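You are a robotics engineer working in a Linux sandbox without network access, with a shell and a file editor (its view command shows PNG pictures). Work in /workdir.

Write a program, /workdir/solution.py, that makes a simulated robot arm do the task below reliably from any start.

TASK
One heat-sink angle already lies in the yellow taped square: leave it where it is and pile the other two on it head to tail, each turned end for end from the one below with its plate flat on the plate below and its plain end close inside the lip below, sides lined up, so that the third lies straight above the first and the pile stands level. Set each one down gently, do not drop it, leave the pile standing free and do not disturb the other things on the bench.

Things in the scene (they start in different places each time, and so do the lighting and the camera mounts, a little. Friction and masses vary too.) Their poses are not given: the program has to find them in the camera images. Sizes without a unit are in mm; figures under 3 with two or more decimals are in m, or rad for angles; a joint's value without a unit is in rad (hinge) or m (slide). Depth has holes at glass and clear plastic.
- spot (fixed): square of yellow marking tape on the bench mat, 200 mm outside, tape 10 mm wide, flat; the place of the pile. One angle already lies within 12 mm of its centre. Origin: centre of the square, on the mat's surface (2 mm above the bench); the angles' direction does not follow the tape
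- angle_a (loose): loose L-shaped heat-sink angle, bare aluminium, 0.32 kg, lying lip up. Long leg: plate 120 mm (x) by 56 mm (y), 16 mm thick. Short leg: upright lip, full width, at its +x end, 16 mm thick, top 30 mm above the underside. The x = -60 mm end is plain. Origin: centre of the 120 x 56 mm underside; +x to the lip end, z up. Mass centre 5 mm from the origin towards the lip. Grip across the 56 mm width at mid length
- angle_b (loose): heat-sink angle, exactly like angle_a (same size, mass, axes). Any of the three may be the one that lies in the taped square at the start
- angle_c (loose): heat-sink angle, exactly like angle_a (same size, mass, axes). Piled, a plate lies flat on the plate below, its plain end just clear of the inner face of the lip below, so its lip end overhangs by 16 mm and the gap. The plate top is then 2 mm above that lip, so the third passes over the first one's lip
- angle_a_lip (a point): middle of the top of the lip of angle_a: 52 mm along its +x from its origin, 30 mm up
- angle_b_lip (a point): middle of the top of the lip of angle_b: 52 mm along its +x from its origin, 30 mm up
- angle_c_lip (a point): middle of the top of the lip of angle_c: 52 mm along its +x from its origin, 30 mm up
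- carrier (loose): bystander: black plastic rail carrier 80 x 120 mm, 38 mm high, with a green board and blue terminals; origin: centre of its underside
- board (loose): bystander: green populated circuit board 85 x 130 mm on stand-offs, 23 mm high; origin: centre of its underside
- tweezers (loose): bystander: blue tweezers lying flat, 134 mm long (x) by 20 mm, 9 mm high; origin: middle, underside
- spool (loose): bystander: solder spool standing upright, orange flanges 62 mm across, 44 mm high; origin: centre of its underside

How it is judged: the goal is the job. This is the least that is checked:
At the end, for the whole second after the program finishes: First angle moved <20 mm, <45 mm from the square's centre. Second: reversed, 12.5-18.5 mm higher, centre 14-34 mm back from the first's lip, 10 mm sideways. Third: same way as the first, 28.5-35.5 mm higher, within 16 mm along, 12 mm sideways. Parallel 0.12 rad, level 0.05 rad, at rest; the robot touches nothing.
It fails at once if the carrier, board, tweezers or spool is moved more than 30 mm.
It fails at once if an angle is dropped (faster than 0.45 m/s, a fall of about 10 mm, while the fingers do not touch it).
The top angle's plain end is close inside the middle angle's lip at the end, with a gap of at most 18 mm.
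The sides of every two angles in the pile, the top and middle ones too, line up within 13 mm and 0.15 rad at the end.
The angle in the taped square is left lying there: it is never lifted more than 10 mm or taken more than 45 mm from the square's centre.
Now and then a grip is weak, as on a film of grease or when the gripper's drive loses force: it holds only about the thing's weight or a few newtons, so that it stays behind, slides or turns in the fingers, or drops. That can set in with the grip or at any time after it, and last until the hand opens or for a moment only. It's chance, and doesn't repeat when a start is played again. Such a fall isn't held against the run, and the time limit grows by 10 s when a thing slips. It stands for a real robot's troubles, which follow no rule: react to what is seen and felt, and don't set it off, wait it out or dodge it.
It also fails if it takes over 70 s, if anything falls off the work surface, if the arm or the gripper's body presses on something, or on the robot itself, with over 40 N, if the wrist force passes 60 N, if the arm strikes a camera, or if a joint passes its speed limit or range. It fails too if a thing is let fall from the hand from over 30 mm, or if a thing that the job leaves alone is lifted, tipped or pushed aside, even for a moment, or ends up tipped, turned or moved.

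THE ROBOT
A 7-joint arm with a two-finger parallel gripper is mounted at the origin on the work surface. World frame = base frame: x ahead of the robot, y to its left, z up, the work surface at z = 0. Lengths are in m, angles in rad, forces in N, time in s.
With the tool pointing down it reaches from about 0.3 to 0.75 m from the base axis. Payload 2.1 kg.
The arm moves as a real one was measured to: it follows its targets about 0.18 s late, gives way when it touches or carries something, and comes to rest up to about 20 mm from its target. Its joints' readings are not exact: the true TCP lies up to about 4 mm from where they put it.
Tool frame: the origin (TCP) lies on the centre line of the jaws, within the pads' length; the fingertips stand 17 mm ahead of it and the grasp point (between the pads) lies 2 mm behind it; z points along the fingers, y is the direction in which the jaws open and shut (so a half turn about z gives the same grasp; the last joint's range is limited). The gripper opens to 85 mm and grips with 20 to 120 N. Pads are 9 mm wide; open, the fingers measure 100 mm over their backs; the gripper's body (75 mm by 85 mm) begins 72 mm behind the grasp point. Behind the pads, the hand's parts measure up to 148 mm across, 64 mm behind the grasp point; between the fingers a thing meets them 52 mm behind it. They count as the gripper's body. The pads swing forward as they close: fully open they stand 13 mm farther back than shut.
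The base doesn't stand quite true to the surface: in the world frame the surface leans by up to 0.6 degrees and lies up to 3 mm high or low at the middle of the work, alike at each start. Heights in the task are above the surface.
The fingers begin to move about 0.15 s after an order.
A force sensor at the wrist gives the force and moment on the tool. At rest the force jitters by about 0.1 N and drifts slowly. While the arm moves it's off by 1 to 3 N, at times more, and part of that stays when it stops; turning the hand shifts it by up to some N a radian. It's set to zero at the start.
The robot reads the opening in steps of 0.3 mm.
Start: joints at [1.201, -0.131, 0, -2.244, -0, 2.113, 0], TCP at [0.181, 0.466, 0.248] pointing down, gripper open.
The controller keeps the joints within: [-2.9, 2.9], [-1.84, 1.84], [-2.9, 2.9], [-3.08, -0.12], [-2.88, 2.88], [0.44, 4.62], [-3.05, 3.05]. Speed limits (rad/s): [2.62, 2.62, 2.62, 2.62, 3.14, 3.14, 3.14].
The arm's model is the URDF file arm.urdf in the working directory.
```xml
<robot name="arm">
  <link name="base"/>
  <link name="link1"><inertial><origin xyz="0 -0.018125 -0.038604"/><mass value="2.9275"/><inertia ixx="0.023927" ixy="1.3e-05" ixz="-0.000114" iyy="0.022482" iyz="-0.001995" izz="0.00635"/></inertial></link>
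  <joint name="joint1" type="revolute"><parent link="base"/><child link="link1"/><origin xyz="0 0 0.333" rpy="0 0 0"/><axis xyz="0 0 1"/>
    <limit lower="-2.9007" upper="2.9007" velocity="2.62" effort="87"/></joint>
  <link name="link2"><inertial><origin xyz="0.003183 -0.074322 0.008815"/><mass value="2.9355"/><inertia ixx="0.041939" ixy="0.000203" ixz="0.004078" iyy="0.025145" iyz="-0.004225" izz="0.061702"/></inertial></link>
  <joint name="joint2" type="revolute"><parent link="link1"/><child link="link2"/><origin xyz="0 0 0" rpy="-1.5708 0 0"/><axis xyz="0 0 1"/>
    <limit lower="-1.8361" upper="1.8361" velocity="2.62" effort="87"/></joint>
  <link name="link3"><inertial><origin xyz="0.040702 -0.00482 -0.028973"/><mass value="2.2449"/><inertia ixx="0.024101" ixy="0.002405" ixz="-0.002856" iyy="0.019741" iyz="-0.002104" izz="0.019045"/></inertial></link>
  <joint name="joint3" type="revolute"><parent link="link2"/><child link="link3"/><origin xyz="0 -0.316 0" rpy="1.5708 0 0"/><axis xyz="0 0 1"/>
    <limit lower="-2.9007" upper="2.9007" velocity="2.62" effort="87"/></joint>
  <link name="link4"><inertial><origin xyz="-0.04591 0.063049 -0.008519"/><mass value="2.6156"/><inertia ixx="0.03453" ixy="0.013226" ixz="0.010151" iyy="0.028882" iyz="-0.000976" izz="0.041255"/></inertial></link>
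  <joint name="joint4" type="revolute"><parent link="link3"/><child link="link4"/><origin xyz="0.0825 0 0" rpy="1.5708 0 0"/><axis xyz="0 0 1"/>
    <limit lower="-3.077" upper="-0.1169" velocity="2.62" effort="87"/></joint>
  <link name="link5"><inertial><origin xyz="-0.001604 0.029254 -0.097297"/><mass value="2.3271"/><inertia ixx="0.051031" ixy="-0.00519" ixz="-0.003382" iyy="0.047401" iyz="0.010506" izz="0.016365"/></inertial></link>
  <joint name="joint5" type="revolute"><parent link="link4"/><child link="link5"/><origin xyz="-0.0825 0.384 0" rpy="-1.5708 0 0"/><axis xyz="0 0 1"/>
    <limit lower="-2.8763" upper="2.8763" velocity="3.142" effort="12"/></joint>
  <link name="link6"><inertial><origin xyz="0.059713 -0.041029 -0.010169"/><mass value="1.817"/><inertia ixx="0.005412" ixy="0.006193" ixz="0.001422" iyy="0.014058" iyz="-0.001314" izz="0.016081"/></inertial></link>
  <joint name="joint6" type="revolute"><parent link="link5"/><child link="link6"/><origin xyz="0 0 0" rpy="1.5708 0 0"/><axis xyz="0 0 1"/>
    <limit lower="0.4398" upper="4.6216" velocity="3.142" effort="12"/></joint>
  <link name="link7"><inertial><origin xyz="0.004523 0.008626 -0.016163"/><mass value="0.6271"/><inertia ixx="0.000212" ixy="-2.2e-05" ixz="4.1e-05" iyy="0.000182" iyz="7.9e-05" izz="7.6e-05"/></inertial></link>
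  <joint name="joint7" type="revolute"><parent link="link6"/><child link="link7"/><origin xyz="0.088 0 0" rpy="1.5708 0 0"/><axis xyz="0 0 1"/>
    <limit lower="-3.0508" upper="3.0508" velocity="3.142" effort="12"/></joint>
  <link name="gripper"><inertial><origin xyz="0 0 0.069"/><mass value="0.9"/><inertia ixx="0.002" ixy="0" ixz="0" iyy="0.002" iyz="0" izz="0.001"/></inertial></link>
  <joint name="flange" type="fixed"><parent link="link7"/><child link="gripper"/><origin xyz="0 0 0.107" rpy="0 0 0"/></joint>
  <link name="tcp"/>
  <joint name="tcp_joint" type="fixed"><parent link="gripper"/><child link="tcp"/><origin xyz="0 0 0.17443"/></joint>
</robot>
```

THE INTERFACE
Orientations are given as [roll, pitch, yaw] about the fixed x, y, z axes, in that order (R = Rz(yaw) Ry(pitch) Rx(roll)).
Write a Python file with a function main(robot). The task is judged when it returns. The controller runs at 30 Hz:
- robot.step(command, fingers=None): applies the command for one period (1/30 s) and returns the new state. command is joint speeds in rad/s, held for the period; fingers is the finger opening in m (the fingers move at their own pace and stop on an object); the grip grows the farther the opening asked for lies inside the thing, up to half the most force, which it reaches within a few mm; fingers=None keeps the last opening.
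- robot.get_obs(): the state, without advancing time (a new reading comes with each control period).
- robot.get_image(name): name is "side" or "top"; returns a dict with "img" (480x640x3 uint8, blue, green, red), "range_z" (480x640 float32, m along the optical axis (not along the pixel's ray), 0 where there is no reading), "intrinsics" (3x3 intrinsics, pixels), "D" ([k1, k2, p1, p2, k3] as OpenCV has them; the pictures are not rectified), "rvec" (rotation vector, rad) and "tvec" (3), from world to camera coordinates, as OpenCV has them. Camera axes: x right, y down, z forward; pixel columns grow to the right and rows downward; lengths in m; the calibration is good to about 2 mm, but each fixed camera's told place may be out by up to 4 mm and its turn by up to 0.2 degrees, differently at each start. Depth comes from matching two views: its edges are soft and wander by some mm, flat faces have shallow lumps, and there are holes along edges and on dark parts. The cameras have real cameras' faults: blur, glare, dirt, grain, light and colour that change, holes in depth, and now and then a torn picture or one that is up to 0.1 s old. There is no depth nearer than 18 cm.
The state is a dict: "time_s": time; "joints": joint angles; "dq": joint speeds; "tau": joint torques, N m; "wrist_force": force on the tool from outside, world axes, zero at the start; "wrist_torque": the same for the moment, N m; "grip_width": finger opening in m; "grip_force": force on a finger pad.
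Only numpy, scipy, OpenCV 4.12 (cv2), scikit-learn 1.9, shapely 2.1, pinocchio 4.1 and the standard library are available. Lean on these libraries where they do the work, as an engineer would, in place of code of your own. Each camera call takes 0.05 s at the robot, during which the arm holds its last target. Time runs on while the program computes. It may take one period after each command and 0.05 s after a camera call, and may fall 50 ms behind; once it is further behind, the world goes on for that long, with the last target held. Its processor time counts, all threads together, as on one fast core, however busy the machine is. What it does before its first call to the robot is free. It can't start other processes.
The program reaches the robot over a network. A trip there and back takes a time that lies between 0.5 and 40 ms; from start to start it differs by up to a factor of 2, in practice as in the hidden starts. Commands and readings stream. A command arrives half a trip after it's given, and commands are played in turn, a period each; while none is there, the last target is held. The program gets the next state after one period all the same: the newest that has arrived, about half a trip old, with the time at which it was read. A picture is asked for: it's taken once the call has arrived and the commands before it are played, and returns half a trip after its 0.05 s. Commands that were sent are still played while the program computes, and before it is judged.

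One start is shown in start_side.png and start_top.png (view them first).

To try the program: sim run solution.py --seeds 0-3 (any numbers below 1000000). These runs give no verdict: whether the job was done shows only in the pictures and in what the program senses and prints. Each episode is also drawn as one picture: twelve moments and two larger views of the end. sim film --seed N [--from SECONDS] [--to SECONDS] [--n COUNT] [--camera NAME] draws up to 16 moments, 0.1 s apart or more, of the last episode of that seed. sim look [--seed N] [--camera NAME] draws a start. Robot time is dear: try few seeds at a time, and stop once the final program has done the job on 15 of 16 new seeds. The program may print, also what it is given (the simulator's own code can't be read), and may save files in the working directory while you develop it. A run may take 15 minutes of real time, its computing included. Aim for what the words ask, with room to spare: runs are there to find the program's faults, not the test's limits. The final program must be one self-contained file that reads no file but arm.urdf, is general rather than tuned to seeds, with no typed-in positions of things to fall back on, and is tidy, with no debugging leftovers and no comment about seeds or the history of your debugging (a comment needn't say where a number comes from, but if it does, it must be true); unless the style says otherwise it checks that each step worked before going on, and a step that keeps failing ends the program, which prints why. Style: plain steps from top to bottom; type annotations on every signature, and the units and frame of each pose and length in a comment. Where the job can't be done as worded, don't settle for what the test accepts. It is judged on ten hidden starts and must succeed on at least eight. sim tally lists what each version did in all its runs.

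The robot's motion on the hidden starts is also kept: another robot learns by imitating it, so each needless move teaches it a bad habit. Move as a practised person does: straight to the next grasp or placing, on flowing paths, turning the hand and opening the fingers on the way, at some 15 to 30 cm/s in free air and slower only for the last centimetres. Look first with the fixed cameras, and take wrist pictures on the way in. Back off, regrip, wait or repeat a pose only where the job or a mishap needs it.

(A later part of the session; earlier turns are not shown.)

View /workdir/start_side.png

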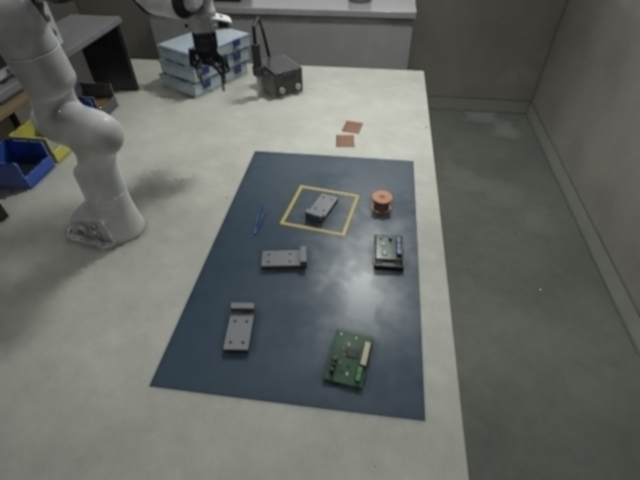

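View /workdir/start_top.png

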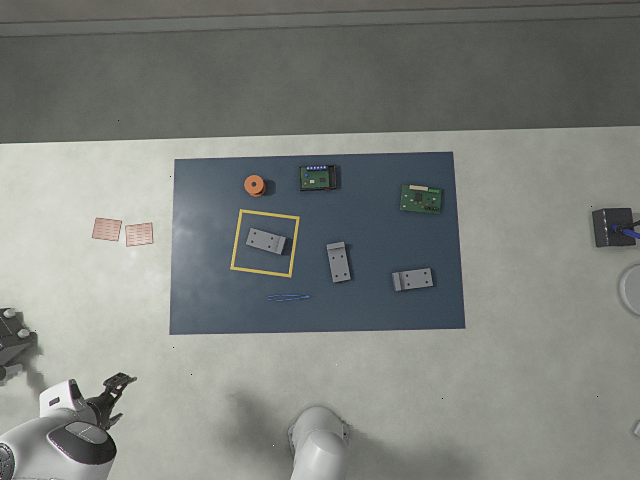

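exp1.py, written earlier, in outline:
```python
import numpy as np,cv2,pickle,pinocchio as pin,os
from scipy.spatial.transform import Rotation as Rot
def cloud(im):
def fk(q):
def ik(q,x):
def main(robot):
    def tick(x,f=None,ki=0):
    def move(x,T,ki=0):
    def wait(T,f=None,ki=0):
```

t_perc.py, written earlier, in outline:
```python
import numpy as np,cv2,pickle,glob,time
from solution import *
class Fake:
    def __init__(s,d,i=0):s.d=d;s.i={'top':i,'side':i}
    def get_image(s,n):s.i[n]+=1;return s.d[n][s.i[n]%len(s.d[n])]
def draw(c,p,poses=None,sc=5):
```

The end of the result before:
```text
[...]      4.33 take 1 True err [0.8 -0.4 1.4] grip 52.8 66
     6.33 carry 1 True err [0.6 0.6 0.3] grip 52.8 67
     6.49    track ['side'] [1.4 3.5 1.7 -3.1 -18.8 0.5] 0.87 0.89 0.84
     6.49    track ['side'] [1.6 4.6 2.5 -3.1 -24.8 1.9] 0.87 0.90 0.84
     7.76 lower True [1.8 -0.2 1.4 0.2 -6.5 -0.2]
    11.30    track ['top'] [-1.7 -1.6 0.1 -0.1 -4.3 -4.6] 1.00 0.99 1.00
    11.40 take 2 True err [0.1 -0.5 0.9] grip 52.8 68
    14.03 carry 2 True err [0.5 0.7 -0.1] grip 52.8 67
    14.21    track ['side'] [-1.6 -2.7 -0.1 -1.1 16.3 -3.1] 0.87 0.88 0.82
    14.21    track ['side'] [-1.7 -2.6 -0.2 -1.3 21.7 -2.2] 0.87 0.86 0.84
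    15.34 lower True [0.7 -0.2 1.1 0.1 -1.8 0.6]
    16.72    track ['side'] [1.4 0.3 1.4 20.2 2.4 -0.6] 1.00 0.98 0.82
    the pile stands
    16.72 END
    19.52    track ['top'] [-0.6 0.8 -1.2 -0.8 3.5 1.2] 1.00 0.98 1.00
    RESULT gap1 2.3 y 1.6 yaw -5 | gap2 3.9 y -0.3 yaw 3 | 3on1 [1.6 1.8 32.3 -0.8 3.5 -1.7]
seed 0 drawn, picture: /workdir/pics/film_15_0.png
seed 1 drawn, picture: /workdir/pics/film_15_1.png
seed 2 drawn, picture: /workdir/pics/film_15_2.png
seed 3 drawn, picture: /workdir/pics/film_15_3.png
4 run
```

```bash
cd /workdir; cat > v4.py <<'E'
import numpy as np,pickle,sys
from exp1 import fk
np.set_printoptions(linewidth=200,formatter={'float':lambda x:'%6.1f'%x})
d=pickle.load(open(sys.argv[1],'rb'));L=d['log'];a,b,k=float(sys.argv[2]),float(sys.argv[3]),int(sys.argv[4])
for i in range(4,len(L),k):
    o=L[i]
    if a<=o['time_s']<=b:
        p=fk(o['joints'])[0];print('%5.2f'%o['time_s'],p*1e3,(p-L[i-3]['x'][:3])*1e3,'v %4.0f'%(np.linalg.norm(p-fk(L[i-1]['joints'])[0])*3e4),o['wrist_force'],'%.1f %.0f'%(o['grip_width']*1e3,o['grip_force']),o['f'])
E
cat > v5.py <<'E'
import sys
from t_perc import *
rows=[]
for f in sys.argv[1:]:
    d=pickle.load(open(f,'rb'));row=[]
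    for n,names,guess,spread,others,pose in d['fits']:
        c=Camera.__new__(Camera);c.__dict__.update(d['cams'][names[-1]]);c.image=[s for s in d['shots'][:n] if s['name']==names[-1]][-1]['image']
        if len(row) and n==last: continue
        last=n;row.append(draw(c,pose))
    row=(row+[row[0]*0]*6)[:6];rows.append(np.hstack(row))
cv2.imwrite('t1.png',np.vstack(rows))
E
python v4.py log/r_533_192.pkl 6.3 10.6 1; python v5.py log/r_*
```

View /workdir/t1.png

```bash
cd /workdir; python v4.py log/r_548_245.pkl 0 17 3
```

```text
 6.30 [ 507.4  189.9   63.3] [  -0.6    0.7   -0.7] v   10 [  -1.0    1.8   -4.3] 52.8 67 0.04
 6.33 [ 507.4  189.9   63.3] [  -0.6    0.6   -0.7] v    0 [  -0.7    0.9   -3.8] 52.8 67 0.04
 6.37 [ 507.5  189.7   63.3] [  -0.6    0.4   -0.7] v    6 [  -0.9    1.4   -3.9] 52.8 67 0.04
 6.40 [ 507.5  189.6   63.3] [  -0.6    0.3   -0.7] v    2 [  -1.2    1.1   -4.0] 52.8 67 0.04
 6.43 [ 507.5  189.6   63.3] [  -0.6    0.3   -0.7] v    1 [  -0.6    1.3   -3.6] 52.8 67 0.04
 6.47 [ 507.5  189.6   63.3] [  -0.5    0.3   -0.7] v    1 [  -1.1    1.4   -4.0] 52.8 67 0.04
 6.72 [ 507.5  189.6   63.4] [  -0.5    0.3   -0.6] v    3 [  -1.1    1.8   -2.7] 54.5 29 0.04
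 6.76 [ 507.5  189.6   63.4] [  -0.5    0.3   -0.6] v    2 [  -1.2    1.3   -5.0] 52.3 70 0.04
 6.79 [ 507.5  189.5   63.3] [  -0.6    0.3   -0.7] v    2 [  -0.8    1.6   -3.7] 52.3 70 0.04
 6.83 [ 507.5  189.6   63.4] [  -0.5    0.3   -0.6] v    2 [  -1.2    1.4   -3.5] 52.3 70 0.04
 6.86 [ 507.5  189.5   63.4] [  -0.4    0.3   -0.6] v    2 [  -0.8    1.7   -3.8] 52.3 70 0.04
 6.89 [ 507.4  189.5   63.4] [  -0.2    0.4   -0.6] v    4 [  -0.3    1.7   -3.5] 52.3 70 0.04
 6.92 [ 507.0  189.4   63.4] [  -0.1    0.4   -0.6] v   14 [  -0.4    1.9   -3.3] 52.3 70 0.04
 6.96 [ 506.3  189.1   63.2] [  -0.1    0.4   -0.7] v   22 [  -0.7    2.0   -3.3] 52.3 70 0.04
 6.99 [ 505.6  188.9   63.0] [  -0.1    0.5   -0.7] v   26 [  -1.1    1.5   -3.0] 52.3 70 0.04
 7.03 [ 504.8  188.5   62.4] [  -0.1    0.4   -0.7] v   29 [  -1.2    2.0   -3.2] 52.3 70 0.04
 7.06 [ 504.1  188.3   61.7] [  -0.2    0.5   -0.6] v   30 [  -1.0    1.8   -3.5] 52.3 70 0.04
 7.09 [ 503.5  188.1   60.9] [  -0.4    0.4   -0.4] v   33 [  -1.7    1.5   -3.3] 52.3 70 0.04
 7.12 [ 503.2  187.9   59.7] [  -0.5    0.3   -0.1] v   35 [  -1.2    1.8   -2.9] 52.3 70 0.04
 7.16 [ 503.0  187.9   58.2] [  -0.6    0.3    0.1] v   45 [  -1.3    1.8   -2.7] 52.3 70 0.04
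 7.19 [ 503.0  187.9   56.5] [  -0.6    0.3    0.2] v   53 [  -1.2    1.9   -2.9] 52.3 70 0.04
 7.22 [ 503.1  187.9   54.5] [  -0.6    0.3    0.3] v   60 [  -1.4    1.9   -3.4] 52.3 70 0.04
 7.26 [ 503.1  187.9   52.3] [  -0.5    0.3    0.4] v   64 [  -1.5    1.6   -3.2] 52.3 70 0.04
 7.29 [ 503.2  188.0   50.1] [  -0.5    0.4    0.3] v   67 [  -1.5    1.4   -3.2] 52.3 70 0.04
 7.33 [ 503.2  187.9   47.9] [  -0.5    0.3    0.2] v   67 [  -1.7    2.0   -3.8] 52.3 70 0.04
 7.36 [ 503.2  187.9   45.7] [  -0.5    0.3    0.1] v   64 [  -1.3    2.5   -3.7] 52.3 70 0.04
 7.39 [ 503.1  187.9   43.8] [  -0.5    0.3   -0.0] v   59 [  -1.4    2.1   -4.2] 52.3 70 0.04
 7.42 [ 503.1  187.9   42.0] [  -0.5    0.3   -0.2] v   52 [  -1.4    1.3   -4.3] 52.3 70 0.04
 7.46 [ 503.1  187.9   40.6] [  -0.6    0.3   -0.3] v   44 [  -1.2    1.9   -4.2] 52.3 70 0.04
 7.49 [ 503.1  187.9   39.4] [  -0.6    0.3   -0.4] v   36 [  -1.5    2.0   -3.5] 52.3 70 0.04
 7.53 [ 503.0  187.9   38.4] [  -0.6    0.2   -0.4] v   30 [  -1.4    1.8   -2.3] 52.3 70 0.04
 7.56 [ 503.2  187.9   37.8] [  -0.5    0.3   -0.2] v   19 [  -1.8    1.5   -1.9] 52.3 70 0.04
 7.59 [ 503.4  188.0   37.4] [  -0.3    0.4    0.1] v   13 [  -1.8    1.6   -1.2] 52.3 70 0.04
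 7.62 [ 503.6  188.1   37.2] [  -0.0    0.5    0.7] v   10 [  -2.0    1.6   -1.2] 52.3 70 0.04
 7.66 [ 503.8  188.2   37.1] [   0.1    0.6    1.3] v    7 [  -1.8    1.5   -0.5] 52.3 70 0.04
 7.69 [ 504.0  188.2   37.1] [   0.3    0.6    2.1] v    7 [  -2.2    1.5   -0.8] 52.3 70 0.04
 7.72 [ 504.2  188.3   37.2] [   0.6    0.7    2.9] v    7 [  -1.8    1.4   -1.6] 52.3 70 0.04
 7.76 [ 504.3  188.4   37.3] [   0.7    0.8    2.9] v    5 [  -2.0    1.4   -1.9] 52.3 70 0.04
 7.79 [ 504.5  188.4   37.6] [   0.8    0.8    2.8] v   10 [  -1.9    1.8   -2.9] 52.3 70 0.04
 7.83 [ 504.5  188.5   38.3] [   0.9    0.9    2.3] v   21 [  -1.3    1.6   -4.1] 52.3 70 0.04
 7.86 [ 504.5  188.4   39.7] [   0.8    0.8    1.7] v   44 [  -1.8    1.6   -4.9] 52.3 70 0.04
 7.89 [ 504.1  188.3   41.9] [   0.5    0.7    1.0] v   66 [  -1.5    1.1   -5.0] 52.3 70 0.04
 7.92 [ 503.9  188.2   44.9] [   0.2    0.6    0.3] v   89 [  -1.6    1.5   -4.5] 52.3 70 0.04
 7.96 [ 503.6  188.1   48.3] [  -0.1    0.5   -0.4] v  103 [  -1.8    1.8   -3.7] 52.3 70 0.04
 7.99 [ 503.4  188.0   51.9] [  -0.3    0.4   -0.9] v  109 [  -1.8    2.3   -3.2] 52.3 70 0.04
 8.03 [ 503.2  188.0   55.3] [  -0.4    0.4   -1.3] v  102 [  -1.3    1.9   -2.5] 52.3 70 0.04
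 8.06 [ 503.1  187.9   58.2] [  -0.5    0.3   -1.5] v   87 [  -1.4    2.3   -1.8] 52.3 70 0.04
 8.09 [ 503.1  187.9   60.4] [  -0.6    0.3   -1.5] v   66 [  -1.5    2.1   -1.3] 52.3 70 0.04
 8.12 [ 503.0  187.9   61.8] [  -0.6    0.3   -1.5] v   41 [  -1.1    2.1   -1.8] 52.3 70 0.04
 8.16 [ 503.0  187.9   62.4] [  -0.6    0.3   -1.5] v   19 [  -1.4    1.8   -2.8] 52.3 70 0.04
 8.19 [ 503.1  187.9   62.6] [  -0.6    0.3   -1.4] v    6 [  -1.1    1.9   -3.6] 52.3 70 0.04
 8.22 [ 503.1  187.9   62.6] [  -0.6    0.3   -1.4] v    1 [  -1.7    1.6   -4.1] 52.3 70 0.04
 8.26 [ 503.1  187.9   62.6] [  -0.6    0.3   -1.4] v    1 [  -1.2    1.9   -3.9] 52.3 70 0.04
 8.29 [ 503.1  187.9   62.6] [  -0.6    0.3   -1.4] v    1 [  -1.4    2.0   -3.9] 52.3 70 0.04
 8.32 [ 503.0  187.9   62.7] [  -0.6    0.3   -1.4] v    1 [  -1.4    1.9   -3.9] 52.3 70 0.04
 8.53 [ 503.2  188.0   62.9] [  -0.4    0.3   -1.1] v   10 [  -1.0    1.8   -4.0] 52.3 70 0.04
 8.56 [ 503.3  187.9   62.9] [  -0.4    0.3   -1.1] v    1 [  -1.2    1.7   -3.9] 52.3 70 0.04
 8.59 [ 503.2  187.9   62.9] [  -0.4    0.3   -1.1] v    2 [  -1.1    1.6   -4.0] 52.3 70 0.04
 8.62 [ 503.2  188.0   63.0] [  -0.4    0.4   -1.1] v    2 [  -1.2    1.6   -3.8] 52.3 70 0.04
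 8.66 [ 503.2  188.0   63.0] [  -0.3    0.4   -1.0] v    1 [  -1.1    1.7   -4.0] 52.3 70 0.04
 8.69 [ 503.2  187.9   63.0] [  -0.1    0.5   -1.0] v    3 [  -1.1    1.7   -4.0] 52.3 70 0.04
 8.72 [ 502.9  187.8   63.1] [   0.0    0.5   -0.9] v    9 [  -0.6    1.8   -4.2] 52.3 70 0.04
 8.76 [ 502.5  187.6   63.0] [   0.1    0.5   -0.9] v   15 [  -0.9    1.8   -4.0] 52.3 70 0.04
 8.79 [ 501.9  187.4   62.9] [   0.0    0.5   -0.8] v   19 [  -0.9    1.4   -3.2] 52.3 70 0.04
 8.82 [ 501.4  187.1   62.5] [  -0.0    0.4   -0.7] v   21 [  -1.0    1.4   -3.5] 52.3 70 0.04
 8.86 [ 500.9  186.9   62.0] [  -0.2    0.3   -0.5] v   20 [  -1.3    1.6   -3.3] 52.3 70 0.04
 8.89 [ 500.5  186.7   61.3] [  -0.4    0.2   -0.2] v   24 [  -1.3    1.8   -3.1] 52.3 70 0.04
 8.93 [ 500.4  186.6   60.4] [  -0.4    0.1    0.2] v   27 [  -1.2    1.7   -3.4] 52.3 70 0.04
 8.96 [ 500.4  186.6   59.2] [  -0.5    0.1    0.4] v   37 [  -1.6    1.9   -3.6] 52.3 70 0.04
 8.99 [ 500.4  186.7   57.8] [  -0.4    0.2    0.6] v   44 [  -1.8    1.9   -2.8] 52.3 70 0.04
 9.03 [ 500.5  186.7   56.1] [  -0.3    0.2    0.7] v   49 [  -1.7    1.3   -3.6] 52.3 70 0.04
 9.06 [ 500.6  186.7   54.3] [  -0.3    0.2    0.7] v   54 [  -1.2    1.6   -3.2] 52.3 70 0.04
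 9.09 [ 500.6  186.7   52.6] [  -0.3    0.2    0.6] v   53 [  -1.3    1.6   -3.6] 52.3 70 0.04
 9.12 [ 500.6  186.7   50.8] [  -0.3    0.2    0.5] v   54 [  -0.8    1.2   -4.0] 52.3 70 0.04
 9.16 [ 500.6  186.7   49.2] [  -0.3    0.2    0.4] v   49 [  -1.0    1.1   -4.4] 52.3 70 0.04
 9.19 [ 500.6  186.7   47.7] [  -0.3    0.2    0.2] v   43 [  -0.9    1.7   -4.3] 52.3 70 0.04
 9.22 [ 500.5  186.7   46.4] [  -0.3    0.2    0.1] v   40 [  -0.8    1.6   -4.9] 52.3 70 0.04
 9.26 [ 500.5  186.7   45.3] [  -0.4    0.2   -0.1] v   34 [  -1.0    2.0   -4.5] 52.3 70 0.04
 9.29 [ 500.5  186.7   44.3] [  -0.4    0.1   -0.2] v   28 [  -1.0    1.6   -4.0] 52.3 70 0.04
 9.32 [ 500.5  186.6   43.5] [  -0.4    0.1   -0.3] v   26 [  -0.9    1.7   -3.7] 52.3 70 0.04
 9.36 [ 500.4  186.7   42.7] [  -0.4    0.2   -0.4] v   23 [  -0.9    2.0   -3.2] 52.3 70 0.04
 9.39 [ 500.5  186.6   42.0] [  -0.4    0.1   -0.4] v   23 [  -1.1    1.7   -3.4] 52.3 70 0.04
 9.43 [ 500.4  186.7   41.2] [  -0.4    0.2   -0.4] v   22 [  -1.3    1.9   -3.3] 52.3 70 0.04
 9.46 [ 500.4  186.6   40.5] [  -0.4    0.1   -0.4] v   22 [  -1.0    1.8   -3.0] 52.3 70 0.04
 9.49 [ 500.4  186.6   39.7] [  -0.4    0.1   -0.4] v   22 [  -1.3    1.6   -3.6] 52.3 70 0.04
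 9.53 [ 500.5  186.6   39.1] [  -0.4    0.1   -0.3] v   19 [  -1.8    1.2   -3.2] 52.3 70 0.04
 9.56 [ 500.5  186.7   38.5] [  -0.4    0.2   -0.2] v   19 [  -1.6    1.3   -2.3] 52.3 70 0.04
 9.59 [ 500.6  186.7   38.0] [  -0.3    0.2    0.1] v   15 [  -1.9    1.5   -2.0] 52.3 70 0.04
 9.62 [ 500.8  186.8   37.6] [  -0.1    0.3    0.4] v   12 [  -2.0    1.6   -1.2] 52.3 70 0.04
 9.66 [ 501.0  186.9   37.4] [   0.1    0.4    0.9] v   10 [  -1.4    1.6   -1.0] 52.3 70 0.04
 9.69 [ 501.2  186.9   37.2] [   0.3    0.4    1.5] v    8 [  -1.7    1.7   -1.1] 52.3 70 0.078
 9.72 [ 501.3  187.0   37.1] [   0.5    0.5    2.1] v    7 [  -1.9    1.4    0.1] 52.3 70 0.078
 9.76 [ 501.5  187.1   37.1] [   0.7    0.6    2.9] v    7 [  -2.2    1.5   -0.5] 52.3 70 0.078
 9.79 [ 501.7  187.1   37.3] [   0.8    0.6    3.0] v    6 [  -1.9    1.6   -0.7] 52.3 70 0.078
 9.82 [ 501.8  187.1   37.3] [   0.9    0.6    3.0] v    2 [  -1.2    1.7   -1.2] 52.8 58 0.078
 9.86 [ 501.7  187.1   37.1] [   0.8    0.6    2.9] v    5 [  -1.6    1.8   -0.3] 56.9 0 0.078
 9.89 [ 501.6  187.1   37.1] [   0.8    0.6    2.8] v    1 [  -1.5    1.9    0.2] 61.8 0 0.078
 9.93 [ 501.7  187.1   37.1] [   0.8    0.6    2.8] v    1 [  -1.7    1.7    0.1] 66.9 0 0.078
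 9.96 [ 501.7  187.1   37.1] [   0.8    0.6    2.3] v    1 [  -1.6    1.7   -0.1] 71.8 0 0.078
 9.99 [ 501.6  187.1   37.2] [   0.8    0.6    1.4] v    2 [  -1.5    1.9    0.4] 76.7 0 0.078
10.03 [ 501.4  187.0   37.1] [   0.6    0.5    0.4] v    7 [  -1.5    2.3    0.5] 77.8 0 0.078
10.06 [ 501.2  186.9   36.9] [   0.3    0.4   -0.3] v    9 [  -1.4    1.8    0.5] 78.0 0 0.085
10.09 [ 501.0  186.9   36.6] [   0.2    0.4   -0.6] v   10 [  -1.0    1.7    0.1] 78.0 0 0.085
10.12 [ 500.9  186.8   36.4] [   0.0    0.3   -0.9] v    9 [  -1.1    1.6   -0.4] 78.0 0 0.085
10.16 [ 500.8  186.8   36.3] [  -0.1    0.3   -1.0] v    4 [  -1.1    1.9   -0.5] 78.0 0 0.085
10.19 [ 500.7  186.7   36.7] [  -0.1    0.2   -1.0] v   11 [  -1.4    1.5   -0.9] 78.6 0 0.085
10.22 [ 500.7  186.7   37.7] [  -0.1    0.2   -1.0] v   30 [  -1.2    1.5   -1.1] 82.7 0 0.085
10.26 [ 500.7  186.7   39.5] [  -0.1    0.2   -1.0] v   54 [  -1.4    1.2   -1.3] 84.8 0 0.085
10.29 [ 500.7  186.8   42.2] [  -0.2    0.3   -1.0] v   81 [  -0.9    1.3   -1.7] 85.1 0 0.085
10.32 [ 500.8  186.8   45.9] [  -0.1    0.3   -0.9] v  111 [  -0.6    1.3   -1.8] 85.1 0 0.085
10.36 [ 500.8  186.8   50.3] [  -0.0    0.3   -0.8] v  133 [  -1.0    1.1   -0.6] 85.1 0 0.085
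10.39 [ 500.8  186.8   55.2] [  -0.1    0.3   -0.7] v  147 [  -1.7    2.1   -0.1] 85.1 0 0.085
10.43 [ 500.8  186.7   60.4] [  -0.1    0.2   -0.5] v  155 [  -1.4    1.7   -0.1] 85.1 0 0.085
10.46 [ 500.7  186.6   65.4] [  -0.1    0.2   -0.3] v  151 [  -1.5    2.3    0.7] 85.1 0 0.085
10.49 [ 500.8  186.1   70.0] [  -0.1    0.1   -0.1] v  138 [  -1.9    2.1    0.6] 85.1 0 0.085
10.53 [ 500.8  185.4   73.9] [  -0.1    0.0    0.1] v  118 [  -1.2    2.9    0.9] 85.1 0 0.085
10.56 [ 500.9  184.0   76.9] [   0.1   -0.0    0.3] v   99 [  -1.1    2.8    1.1] 85.1 0 0.085
10.59 [ 501.1  182.0   79.0] [   0.2    0.0    0.4] v   85 [  -1.1    2.9    1.1] 85.1 0 0.085
```

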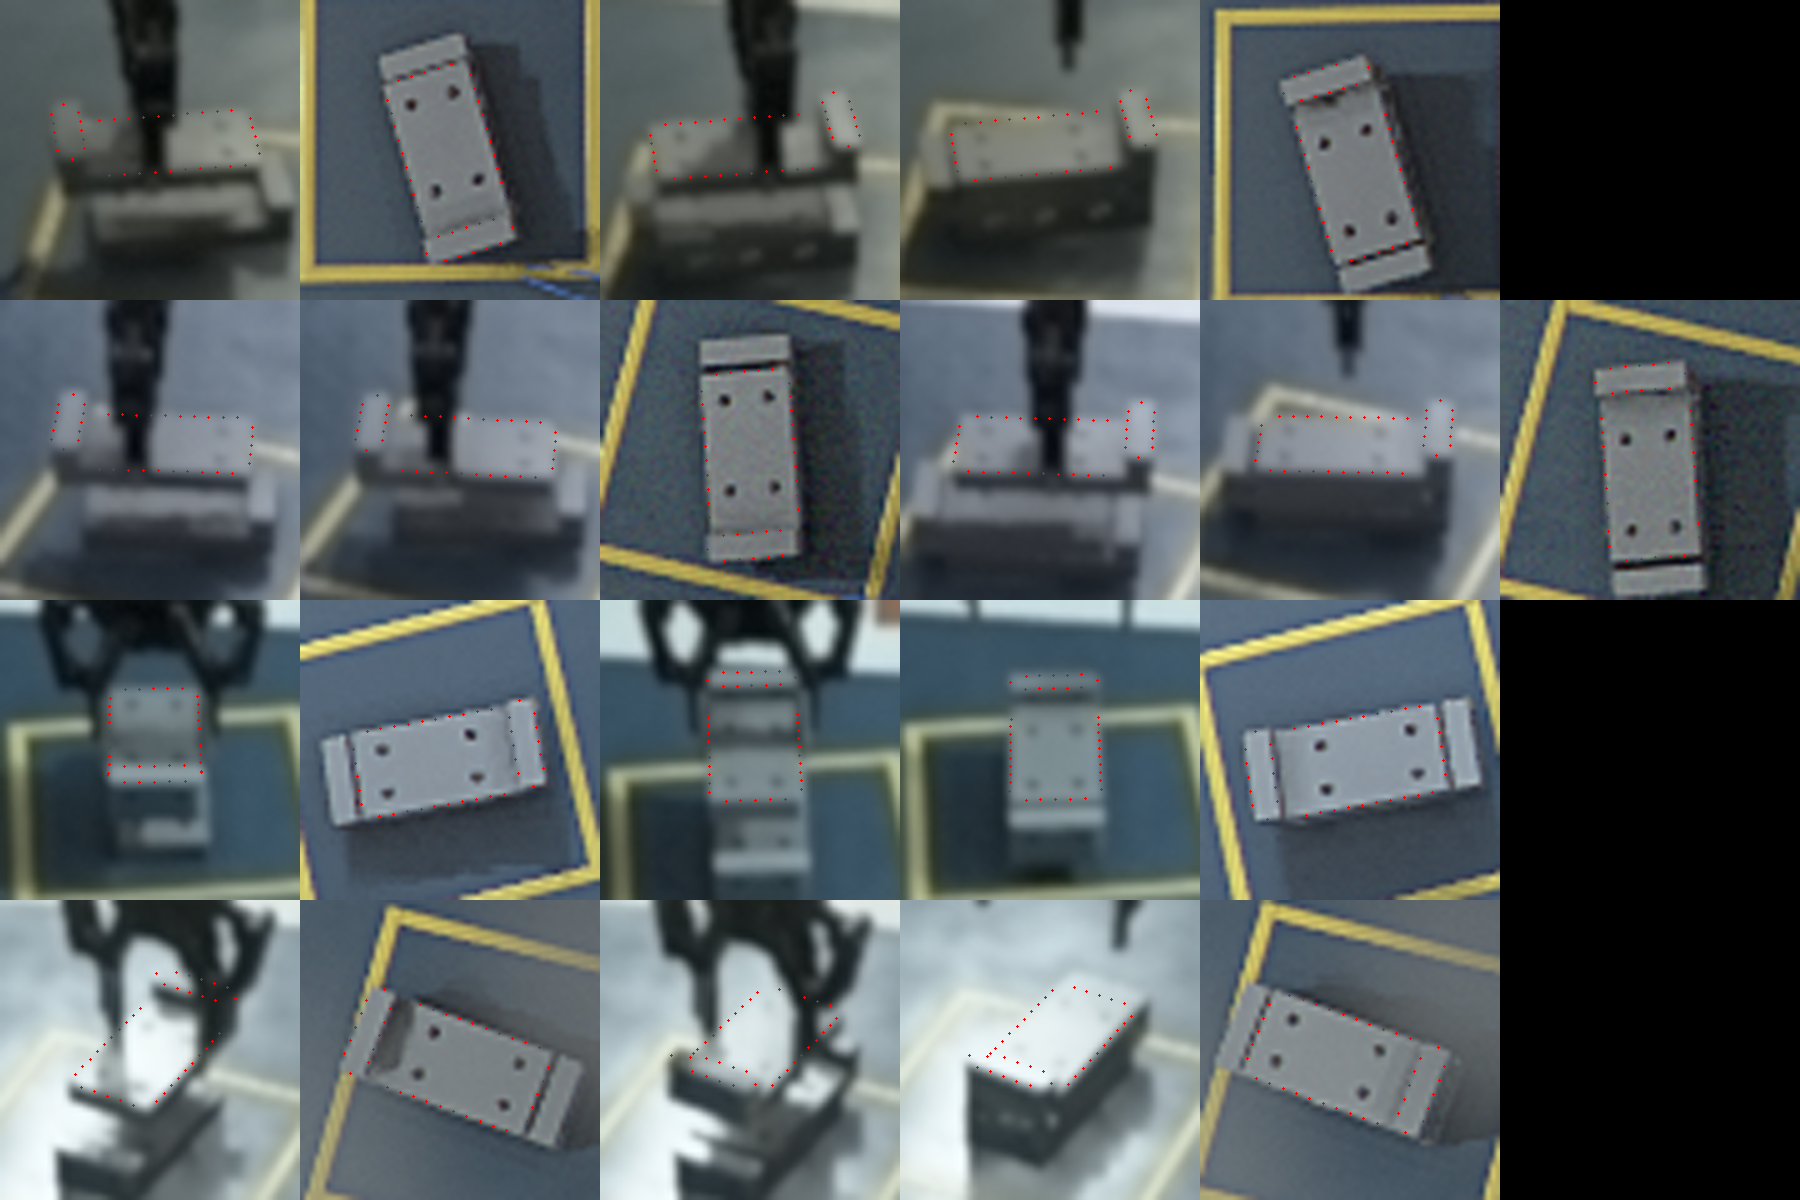

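```text
 0.74 [ 180.7  465.8  246.3] [  -0.0    0.1    0.1] v    3 [  -0.3    0.3    0.2] 85.1 0 0.085
 0.84 [ 182.5  463.5  245.3] [  -0.0    0.4   -0.0] v   50 [  -0.5    1.1    0.7] 85.1 0 0.085
 0.94 [ 188.3  456.0  242.7] [   0.2    0.5   -0.0] v  124 [  -1.2    2.0    0.2] 85.1 0 0.085
 1.04 [ 198.3  441.9  238.2] [   0.1    0.5    0.0] v  204 [  -1.1    0.5    1.3] 85.1 0 0.085
 1.14 [ 212.2  422.5  231.9] [  -0.1    0.4    0.3] v  266 [  -1.8    0.6   -0.8] 85.1 0 0.085
 1.24 [ 228.2  400.1  224.7] [  -0.4    0.4    0.5] v  290 [  -0.6   -0.0   -0.4] 85.1 0 0.085
 1.34 [ 244.5  377.5  217.2] [  -0.5    0.4    0.6] v  290 [  -0.0   -0.3    0.7] 85.1 0 0.085
 1.44 [ 260.9  354.8  209.6] [  -0.5    0.4    0.6] v  290 [   1.0    0.3   -0.9] 85.1 0 0.085
 1.54 [ 277.4  332.2  202.1] [  -0.5    0.4    0.6] v  290 [  -0.9   -0.1    0.3] 85.1 0 0.085
 1.64 [ 293.8  309.5  194.5] [  -0.4    0.4    0.6] v  289 [  -2.2    1.3   -0.5] 85.1 0 0.085
 1.74 [ 310.3  286.9  186.7] [  -0.4    0.5    0.4] v  290 [  -2.3   -0.2   -0.7] 85.1 0 0.085
 1.84 [ 326.7  264.2  179.3] [  -0.4    0.4    0.5] v  290 [  -1.4    0.1    1.7] 85.1 0 0.085
 1.94 [ 343.1  241.4  172.0] [  -0.5    0.3    0.8] v  290 [  -0.2    0.8   -0.3] 85.1 0 0.085
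 2.04 [ 359.5  218.8  164.6] [  -0.5    0.3    1.0] v  289 [  -3.0   -0.3    0.2] 85.1 0 0.085
 2.14 [ 375.9  196.1  157.1] [  -0.6    0.3    1.0] v  290 [  -2.2    1.2   -0.5] 85.1 0 0.085
 2.24 [ 392.3  173.5  149.4] [  -0.6    0.3    0.9] v  290 [  -0.9    0.4   -0.5] 85.1 0 0.085
 2.34 [ 408.8  150.9  141.8] [  -0.6    0.4    0.8] v  291 [  -2.5    0.4    0.3] 85.1 0 0.085
 2.44 [ 425.3  128.3  134.1] [  -0.5    0.5    0.7] v  291 [  -3.4   -0.9    0.1] 85.1 0 0.085
 2.54 [ 441.8  105.7  126.4] [  -0.4    0.5    0.6] v  292 [  -3.2    0.2    0.2] 85.1 0 0.085
 2.64 [ 458.4   83.1  118.6] [  -0.3    0.6    0.4] v  291 [  -2.5   -0.2    0.7] 85.1 0 0.085
 2.74 [ 474.8   60.5  110.9] [  -0.3    0.6    0.3] v  290 [  -3.7   -1.1    1.6] 85.1 0 0.085
 2.84 [ 491.3   37.8  103.2] [  -0.2    0.6    0.1] v  291 [  -3.1   -0.7    0.2] 85.1 0 0.085
 2.94 [ 507.8   15.1   95.5] [  -0.2    0.5   -0.0] v  290 [  -4.5   -0.6    0.7] 85.1 0 0.085
 3.04 [ 524.2   -7.6   87.8] [  -0.2    0.5   -0.2] v  290 [  -4.2   -1.0   -0.5] 85.1 0 0.085
 3.14 [ 540.8  -30.0   80.1] [   0.0    0.6   -0.3] v  284 [  -3.9   -0.2    0.2] 85.1 0 0.085
 3.24 [ 555.4  -50.3   73.2] [   0.0    0.4   -0.5] v  242 [  -3.7   -0.1   -1.4] 85.1 0 0.085
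 3.34 [ 566.3  -65.6   66.5] [   0.1    0.0   -0.4] v  178 [  -4.3   -1.0   -0.3] 85.1 0 0.085
 3.44 [ 572.5  -74.6   57.7] [   0.1   -0.4   -0.0] v  130 [  -3.7   -1.2    1.5] 85.1 0 0.085
 3.54 [ 575.1  -78.0   46.0] [   0.4   -0.6    0.3] v  126 [  -4.9   -0.5   -0.8] 85.1 0 0.085
 3.64 [ 575.3  -78.2   33.1] [   0.3   -0.5    0.3] v  127 [  -3.8   -0.0   -1.3] 85.1 0 0.085
 3.74 [ 574.8  -78.1   22.3] [  -0.2   -0.4   -0.0] v   95 [  -3.9    0.5   -0.8] 85.1 0 0.085
 3.84 [ 574.4  -78.0   16.3] [  -0.6   -0.3   -0.3] v   41 [  -4.7    0.4   -0.9] 85.1 0 0.085
 3.94 [ 574.3  -78.0   15.0] [  -0.6   -0.3   -0.2] v    2 [  -4.5    0.1   -0.2] 85.1 0 0.04
 4.04 [ 574.9  -78.1   15.3] [  -0.1   -0.4    0.1] v    6 [  -4.7    0.4    0.1] 84.6 0 0.04
 4.14 [ 575.0  -78.1   15.4] [   0.0   -0.4    0.2] v    0 [  -4.6    0.5   -0.3] 70.5 0 0.04
 4.24 [ 575.2  -79.4   16.0] [   0.2   -1.7    0.8] v   44 [  -5.8   10.2   11.3] 55.6 18 0.04
 4.34 [ 575.3  -79.6   16.9] [   0.3   -1.8    1.7] v   16 [  -4.8   -0.1    4.4] 53.1 69 0.04
 4.44 [ 575.4  -79.6   16.9] [   0.4   -1.9    1.7] v    1 [  -6.0   -0.0    3.9] 53.1 69 0.04
 4.54 [ 575.7  -79.6   17.7] [   0.7   -1.8    1.1] v   15 [  -4.9    0.1   -3.9] 53.1 65 0.04
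 4.64 [ 575.6  -79.0   24.0] [   0.6   -1.3   -0.4] v   93 [  -3.7   -0.2   -3.7] 53.1 65 0.04
 4.74 [ 575.4  -78.6   37.8] [   0.4   -0.9   -1.2] v  153 [  -3.6    0.2   -2.8] 53.1 65 0.04
 4.84 [ 575.4  -78.0   52.7] [   0.5   -1.0   -0.8] v  139 [  -4.0   -0.6   -1.3] 53.1 65 0.04
 4.94 [ 575.3  -73.2   61.8] [   0.8   -1.2    0.1] v   95 [  -4.0   -1.4   -1.0] 53.1 65 0.04
 5.04 [ 574.5  -61.3   63.8] [   0.9   -1.6    0.7] v  146 [  -5.2   -0.9   -2.1] 53.1 65 0.04
 5.14 [ 572.8  -41.3   63.7] [   0.8   -1.9    0.5] v  225 [  -4.3   -1.2   -2.0] 53.1 65 0.04
 5.24 [ 570.7  -14.9   63.5] [   0.7   -1.9    0.4] v  281 [  -4.9    1.2   -3.8] 53.1 65 0.04
 5.34 [ 568.4   14.2   63.3] [   0.7   -1.6    0.2] v  295 [  -6.4    0.2   -2.6] 53.1 65 0.04
 5.44 [ 566.1   43.6   63.2] [   0.6   -1.2    0.1] v  294 [  -5.0    1.8   -3.1] 53.1 65 0.04
 5.54 [ 563.4   72.7   63.3] [   0.2   -1.0    0.2] v  292 [  -4.9    1.8   -1.8] 53.1 65 0.04
 5.64 [ 561.1  101.7   63.5] [   0.1   -0.8    0.4] v  291 [  -5.1    3.1   -3.1] 53.1 65 0.04
 5.74 [ 558.9  130.6   63.5] [   0.2   -0.8    0.4] v  290 [  -6.6    3.9   -2.8] 53.1 65 0.04
 5.84 [ 556.8  159.3   63.4] [   0.3   -0.9    0.3] v  283 [  -5.9    4.2   -2.3] 53.1 65 0.04
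 5.94 [ 554.8  185.3   63.2] [   0.2   -0.4    0.1] v  245 [  -6.5    5.2   -3.0] 53.1 65 0.04
 6.04 [ 553.1  204.9   63.0] [   0.1    0.3   -0.1] v  172 [  -5.8    5.5   -2.0] 53.1 65 0.04
 6.14 [ 552.0  216.5   62.9] [  -0.2    1.0   -0.2] v   89 [  -6.0    6.6   -2.6] 53.1 65 0.04
 6.24 [ 551.7  220.8   63.0] [  -0.2    1.3   -0.1] v   22 [  -6.4    5.9   -2.1] 53.1 65 0.04
 6.34 [ 551.7  220.6   63.0] [  -0.1    0.8   -0.1] v    6 [  -6.3    5.2   -2.6] 53.1 65 0.04
 6.44 [ 551.9  220.3   63.0] [  -0.0    0.4   -0.1] v    3 [  -6.1    5.0   -2.5] 53.1 65 0.04
 6.78 [ 551.9  220.3   63.0] [  -0.0    0.4   -0.1] v    1 [  -5.9    5.1   -2.3] 53.1 65 0.04
 6.88 [ 551.9  220.3   63.0] [  -0.3    0.3   -0.1] v    1 [  -6.2    5.1   -2.5] 53.1 65 0.04
 6.97 [ 553.2  220.8   62.8] [  -0.4    0.3    0.1] v   20 [  -6.1    5.2   -1.9] 53.1 65 0.04
 7.08 [ 554.4  221.3   60.6] [  -0.4    0.4    0.2] v   32 [  -5.7    4.8   -1.6] 53.1 65 0.04
 7.17 [ 554.7  221.4   55.7] [  -0.3    0.4    0.3] v   56 [  -6.3    5.2   -2.4] 53.1 65 0.04
 7.28 [ 554.6  221.4   49.2] [  -0.4    0.5    0.2] v   67 [  -5.7    4.3   -2.8] 53.1 65 0.04
 7.38 [ 554.6  221.3   43.2] [  -0.4    0.4   -0.0] v   55 [  -6.1    4.6   -2.5] 53.1 65 0.04
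 7.47 [ 554.4  221.3   39.0] [  -0.5    0.4   -0.3] v   33 [  -6.1    5.0   -2.4] 53.1 65 0.04
 7.58 [ 554.4  221.3   36.6] [  -0.5    0.3   -0.3] v   21 [  -6.1    4.9   -2.3] 53.1 65 0.04
 7.67 [ 554.4  221.3   34.5] [  -0.6    0.3   -0.1] v   20 [  -5.5    4.6   -2.4] 53.1 65 0.04
 7.78 [ 554.4  221.3   32.4] [  -0.6    0.3   -0.0] v   22 [  -5.6    4.8   -1.8] 53.1 65 0.04
 7.88 [ 554.9  221.5   31.5] [  -0.0    0.5    1.2] v   12 [  -5.5    5.0   -1.8] 53.1 65 0.078
 7.97 [ 555.2  221.6   31.4] [   0.3    0.7    2.6] v    2 [  -5.2    4.8   -2.1] 53.1 65 0.078
 8.07 [ 555.0  221.6   31.0] [   0.1    0.6    2.2] v    5 [  -5.7    4.9    0.7] 62.6 0 0.078
 8.18 [ 555.0  221.6   30.9] [   0.0    0.6    0.8] v    0 [  -5.6    5.0    1.0] 77.2 0 0.078
 8.28 [ 554.7  221.4   30.4] [  -0.3    0.4   -1.0] v    9 [  -6.3    4.8    0.3] 78.0 0 0.085
 8.38 [ 554.4  221.3   30.4] [  -0.6    0.3   -1.5] v    9 [  -6.2    4.6    0.1] 78.6 0 0.085
 8.47 [ 554.2  221.2   35.2] [  -0.7    0.3   -2.0] v   74 [  -5.6    5.1   -1.7] 85.1 0 0.085
 8.57 [ 554.3  221.3   47.6] [  -0.6    0.3   -2.3] v  145 [  -5.3    5.0   -1.1] 85.1 0 0.085
 8.68 [ 554.3  221.1   63.1] [  -0.6    0.3   -2.2] v  151 [  -6.3    5.0   -0.1] 85.1 0 0.085
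 8.78 [ 554.0  218.1   74.2] [  -0.4    0.5   -1.7] v   97 [  -5.5    6.1    1.0] 85.1 0 0.085
 8.88 [ 552.6  208.5   77.7] [  -0.4    0.7   -1.2] v  125 [  -5.9    5.9    0.6] 85.1 0 0.085
 8.97 [ 550.1  191.1   77.8] [  -0.4    1.0   -1.2] v  203 [  -6.2    5.8   -0.2] 85.1 0 0.085
 9.07 [ 546.7  166.7   78.0] [  -0.3    1.2   -1.0] v  265 [  -6.2    5.1   -0.3] 85.1 0 0.085
 9.18 [ 542.6  138.5   78.2] [  -0.3    1.2   -0.8] v  291 [  -5.3    5.5   -0.0] 85.1 0 0.085
 9.28 [ 538.5  109.5   78.4] [  -0.3    0.9   -0.6] v  292 [  -5.9    5.7    0.2] 85.1 0 0.085
 9.38 [ 534.5   80.8   78.5] [  -0.2    0.9   -0.4] v  291 [  -6.5    4.0   -0.2] 85.1 0 0.085
 9.47 [ 530.3   52.0   78.6] [  -0.2    0.8   -0.3] v  291 [  -6.3    5.0   -0.2] 85.1 0 0.085
 9.57 [ 526.2   23.3   78.6] [  -0.3    0.8   -0.3] v  290 [  -5.5    6.6    1.3] 85.1 0 0.085
 9.68 [ 522.1   -5.5   78.7] [  -0.3    0.8   -0.3] v  290 [  -5.1    5.2   -0.5] 85.1 0 0.085
 9.78 [ 517.9  -34.2   78.7] [  -0.3    0.7   -0.2] v  291 [  -6.3    4.7    0.9] 85.1 0 0.085
 9.88 [ 513.6  -63.0   78.7] [  -0.5    0.7   -0.2] v  290 [  -5.7    5.1    0.8] 85.1 0 0.085
 9.97 [ 509.4  -91.7   78.8] [  -0.6    0.7   -0.2] v  290 [  -6.2    5.5   -0.4] 85.1 0 0.085
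10.07 [ 505.5 -120.5   79.2] [  -0.4    0.5    0.2] v  291 [  -4.7    5.2    0.4] 85.1 0 0.085
10.18 [ 501.3 -149.3   79.3] [  -0.4    0.5    0.3] v  290 [  -5.3    6.0    0.8] 85.1 0 0.085
10.28 [ 497.1 -177.9   79.3] [  -0.5    0.5    0.3] v  290 [  -5.2    4.0    0.7] 85.1 0 0.085
10.38 [ 493.1 -206.1   79.2] [  -0.5    0.5    0.2] v  279 [  -5.2    4.6    0.4] 85.1 0 0.085
10.47 [ 489.6 -230.5   78.1] [  -0.6    0.1    0.2] v  229 [  -5.0    4.1    0.4] 85.1 0 0.085
10.57 [ 486.8 -247.8   73.4] [  -0.9   -0.4    0.4] v  162 [  -5.7    4.3    0.2] 85.1 0 0.085
10.68 [ 485.6 -257.3   63.7] [  -0.8   -1.0    0.6] v  133 [  -6.3    3.9    0.8] 85.1 0 0.085
10.78 [ 485.4 -260.3   50.0] [  -0.7   -1.2    0.7] v  144 [  -6.5    5.4    0.5] 85.1 0 0.085
10.88 [ 485.5 -260.0   35.7] [  -0.6   -0.8    0.5] v  139 [  -5.7    5.5   -0.1] 85.1 0 0.085
10.97 [ 485.3 -259.8   24.3] [  -0.7   -0.6    0.2] v  100 [  -5.2    5.4    0.1] 85.1 0 0.085
11.07 [ 485.3 -259.8   18.0] [  -0.7   -0.6    0.2] v   45 [  -5.8    5.6   -0.1] 85.1 0 0.085
11.18 [ 485.3 -259.8   16.3] [  -0.8   -0.6    0.3] v    7 [  -5.5    5.3   -0.2] 85.1 0 0.04
11.28 [ 485.3 -259.8   16.3] [  -0.7   -0.7    0.4] v    2 [  -5.7    5.2   -0.0] 85.1 0 0.04
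11.38 [ 485.3 -259.8   16.3] [  -0.7   -0.6    0.3] v    1 [  -5.3    5.1   -0.2] 75.3 0 0.04
11.66 [ 487.4 -260.2   17.7] [   1.4   -1.0    1.7] v    1 [  -5.8    5.8    2.0] 53.1 68 0.04
11.76 [ 487.4 -260.2   17.7] [   1.4   -1.0    1.7] v    1 [  -5.8    5.9    1.7] 53.1 68 0.04
11.86 [ 487.4 -260.2   18.2] [   1.4   -1.0    1.1] v   12 [  -5.5    5.1   -4.5] 53.1 66 0.04
11.96 [ 486.1 -259.5   23.3] [   0.0   -0.3   -1.2] v   78 [  -5.1    5.1   -4.9] 53.1 66 0.04
12.06 [ 485.0 -258.9   36.3] [  -1.0    0.2   -2.9] v  154 [  -5.4    5.6   -4.6] 53.1 66 0.04
12.16 [ 484.9 -258.9   54.0] [  -1.2    0.2   -3.2] v  181 [  -5.2    5.4   -3.9] 53.1 66 0.04
12.26 [ 485.4 -257.4   69.4] [  -0.9   -0.6   -2.4] v  137 [  -5.8    5.0   -2.2] 53.1 66 0.04
12.36 [ 486.6 -250.5   77.5] [  -0.6   -1.8   -1.2] v  108 [  -5.7    3.5   -2.6] 53.1 66 0.04
12.46 [ 488.0 -235.8   79.1] [  -1.1   -2.3   -0.6] v  175 [  -6.1    3.8   -2.8] 53.1 66 0.04
12.56 [ 490.5 -214.1   79.1] [  -1.2   -2.6   -0.6] v  238 [  -5.7    3.3   -2.9] 53.1 66 0.04
12.66 [ 493.6 -188.0   79.0] [  -1.2   -2.3   -0.7] v  270 [  -6.2    3.0   -2.5] 53.1 66 0.04
12.76 [ 496.9 -160.9   78.9] [  -1.0   -1.7   -0.8] v  272 [  -7.2    2.3   -1.9] 53.1 66 0.04
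12.86 [ 500.3 -134.0   78.9] [  -0.8   -1.3   -0.8] v  270 [  -6.2    2.3   -4.1] 53.1 66 0.04
12.96 [ 503.5 -107.4   78.9] [  -0.8   -1.2   -0.8] v  267 [  -5.0    2.5   -2.4] 53.1 66 0.04
13.06 [ 506.5  -81.0   79.0] [  -0.9   -1.2   -0.7] v  267 [  -5.9    1.4   -3.9] 53.1 66 0.04
13.16 [ 509.7  -54.6   79.0] [  -0.8   -1.3   -0.7] v  266 [  -6.0    0.9   -3.4] 53.1 66 0.04
13.26 [ 512.6  -28.1   79.3] [  -1.1   -1.3   -0.3] v  267 [  -3.9    0.9   -4.5] 53.1 66 0.04
13.36 [ 516.3   -1.5   79.7] [  -0.6   -1.2   -0.0] v  268 [  -3.5   -0.2   -3.8] 53.1 66 0.04
13.46 [ 519.7   25.0   79.6] [  -0.3   -1.2   -0.1] v  267 [  -3.5   -1.7   -3.5] 53.1 66 0.04
13.56 [ 523.0   51.5   79.3] [  -0.2   -1.2   -0.3] v  268 [  -2.9   -1.6   -2.6] 53.1 66 0.04
13.66 [ 526.3   78.0   79.1] [  -0.1   -1.1   -0.6] v  269 [  -0.7   -1.0   -3.4] 53.1 66 0.04
13.76 [ 529.5  104.6   78.8] [   0.0   -1.1   -0.9] v  267 [  -0.4   -0.8   -3.5] 53.1 66 0.04
13.86 [ 532.6  131.2   78.6] [  -0.0   -1.0   -1.1] v  268 [  -0.1   -0.4   -5.3] 53.1 66 0.04
13.96 [ 535.8  157.7   78.5] [   0.0   -0.9   -1.2] v  267 [  -0.5    1.2   -3.0] 53.1 66 0.04
14.06 [ 539.0  184.3   78.4] [   0.0   -0.8   -1.3] v  265 [   0.6    0.1   -3.8] 53.1 66 0.04
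14.16 [ 542.0  209.6   78.3] [   0.0   -0.5   -1.4] v  245 [   1.6    2.4   -2.4] 53.1 66 0.04
14.26 [ 544.3  230.5   78.4] [  -0.0    0.1   -1.3] v  190 [   0.8    1.8   -2.6] 53.1 66 0.04
14.36 [ 545.7  244.4   78.4] [  -0.2    0.8   -1.3] v  114 [   0.8    3.0   -3.7] 53.1 66 0.04
14.46 [ 546.3  250.9   78.7] [  -0.3    1.3   -1.0] v   44 [   1.3    3.5   -4.5] 53.1 66 0.04
14.56 [ 546.4  251.9   79.1] [  -0.4    1.0   -0.6] v    4 [   1.5    2.3   -3.8] 53.1 66 0.04
14.66 [ 546.6  251.4   79.1] [  -0.2    0.5   -0.6] v    3 [   1.5    1.9   -4.0] 53.1 66 0.04
14.94 [ 546.7  251.3   79.1] [  -0.1    0.3   -0.6] v    2 [   1.3    2.2   -3.8] 53.1 66 0.04
15.04 [ 546.7  251.2   79.1] [  -0.2    0.4   -0.6] v    3 [   1.4    2.3   -3.9] 53.1 66 0.04
15.14 [ 547.4  249.6   79.1] [  -0.8    0.8   -0.5] v   25 [   1.2    1.6   -3.4] 53.1 66 0.04
15.24 [ 548.6  246.8   78.0] [  -1.4    0.7   -0.1] v   34 [   1.7    1.7   -3.8] 53.1 66 0.04
15.34 [ 549.4  245.7   74.1] [  -1.0    0.3    0.1] v   49 [   1.7    1.2   -3.8] 53.1 66 0.04
15.44 [ 549.8  245.6   67.9] [  -0.6    0.2   -0.1] v   66 [   1.8    1.6   -3.1] 53.1 66 0.04
15.54 [ 549.9  245.7   61.5] [  -0.5    0.3   -0.5] v   61 [   1.2    1.9   -4.3] 53.1 66 0.04
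15.64 [ 549.9  245.7   56.6] [  -0.5    0.3   -0.9] v   43 [   0.9    1.6   -4.6] 53.1 66 0.04
15.74 [ 549.9  245.7   53.7] [  -0.5    0.3   -1.1] v   24 [   1.1    2.4   -4.2] 53.1 66 0.04
15.84 [ 550.0  245.7   51.8] [  -0.5    0.3   -0.8] v   19 [   1.1    1.6   -4.1] 53.1 66 0.04
15.94 [ 550.0  245.7   50.0] [  -0.4    0.4   -0.5] v   19 [   1.5    1.7   -3.7] 53.1 66 0.04
16.04 [ 550.1  245.7   48.1] [  -0.3    0.4   -0.2] v   19 [   0.6    1.7   -2.7] 53.1 66 0.04
16.14 [ 550.5  245.9   47.2] [   0.0    0.6    1.2] v    6 [   0.5    1.2   -0.7] 53.1 66 0.078
16.24 [ 550.9  246.1   47.3] [   0.4    0.7    2.8] v    4 [   0.7    1.6   -0.7] 53.1 66 0.078
16.34 [ 551.0  246.1   47.2] [   0.6    0.7    2.6] v    6 [   1.3    1.6    0.4] 62.6 0 0.078
16.44 [ 551.1  246.2   47.3] [   0.6    0.8    1.3] v    2 [   1.3    1.6    0.4] 77.2 0 0.078
16.54 [ 550.9  246.1   46.9] [   0.4    0.7   -0.4] v    9 [   0.9    1.6    0.3] 78.0 0 0.085
16.64 [ 550.7  246.0   47.0] [   0.2    0.6   -0.6] v    9 [   1.5    1.7   -0.2] 78.6 0 0.085
16.74 [ 550.4  245.9   51.1] [  -0.0    0.5   -0.8] v   64 [   1.5    2.3   -1.0] 85.1 0 0.085
16.84 [ 550.3  245.8   62.8] [  -0.2    0.4   -0.8] v  144 [   2.2    2.2   -1.9] 85.1 0 0.085
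16.94 [ 549.9  245.7   81.6] [  -0.5    0.3   -0.8] v  206 [   1.8    1.7    0.5] 85.1 0 0.085
```

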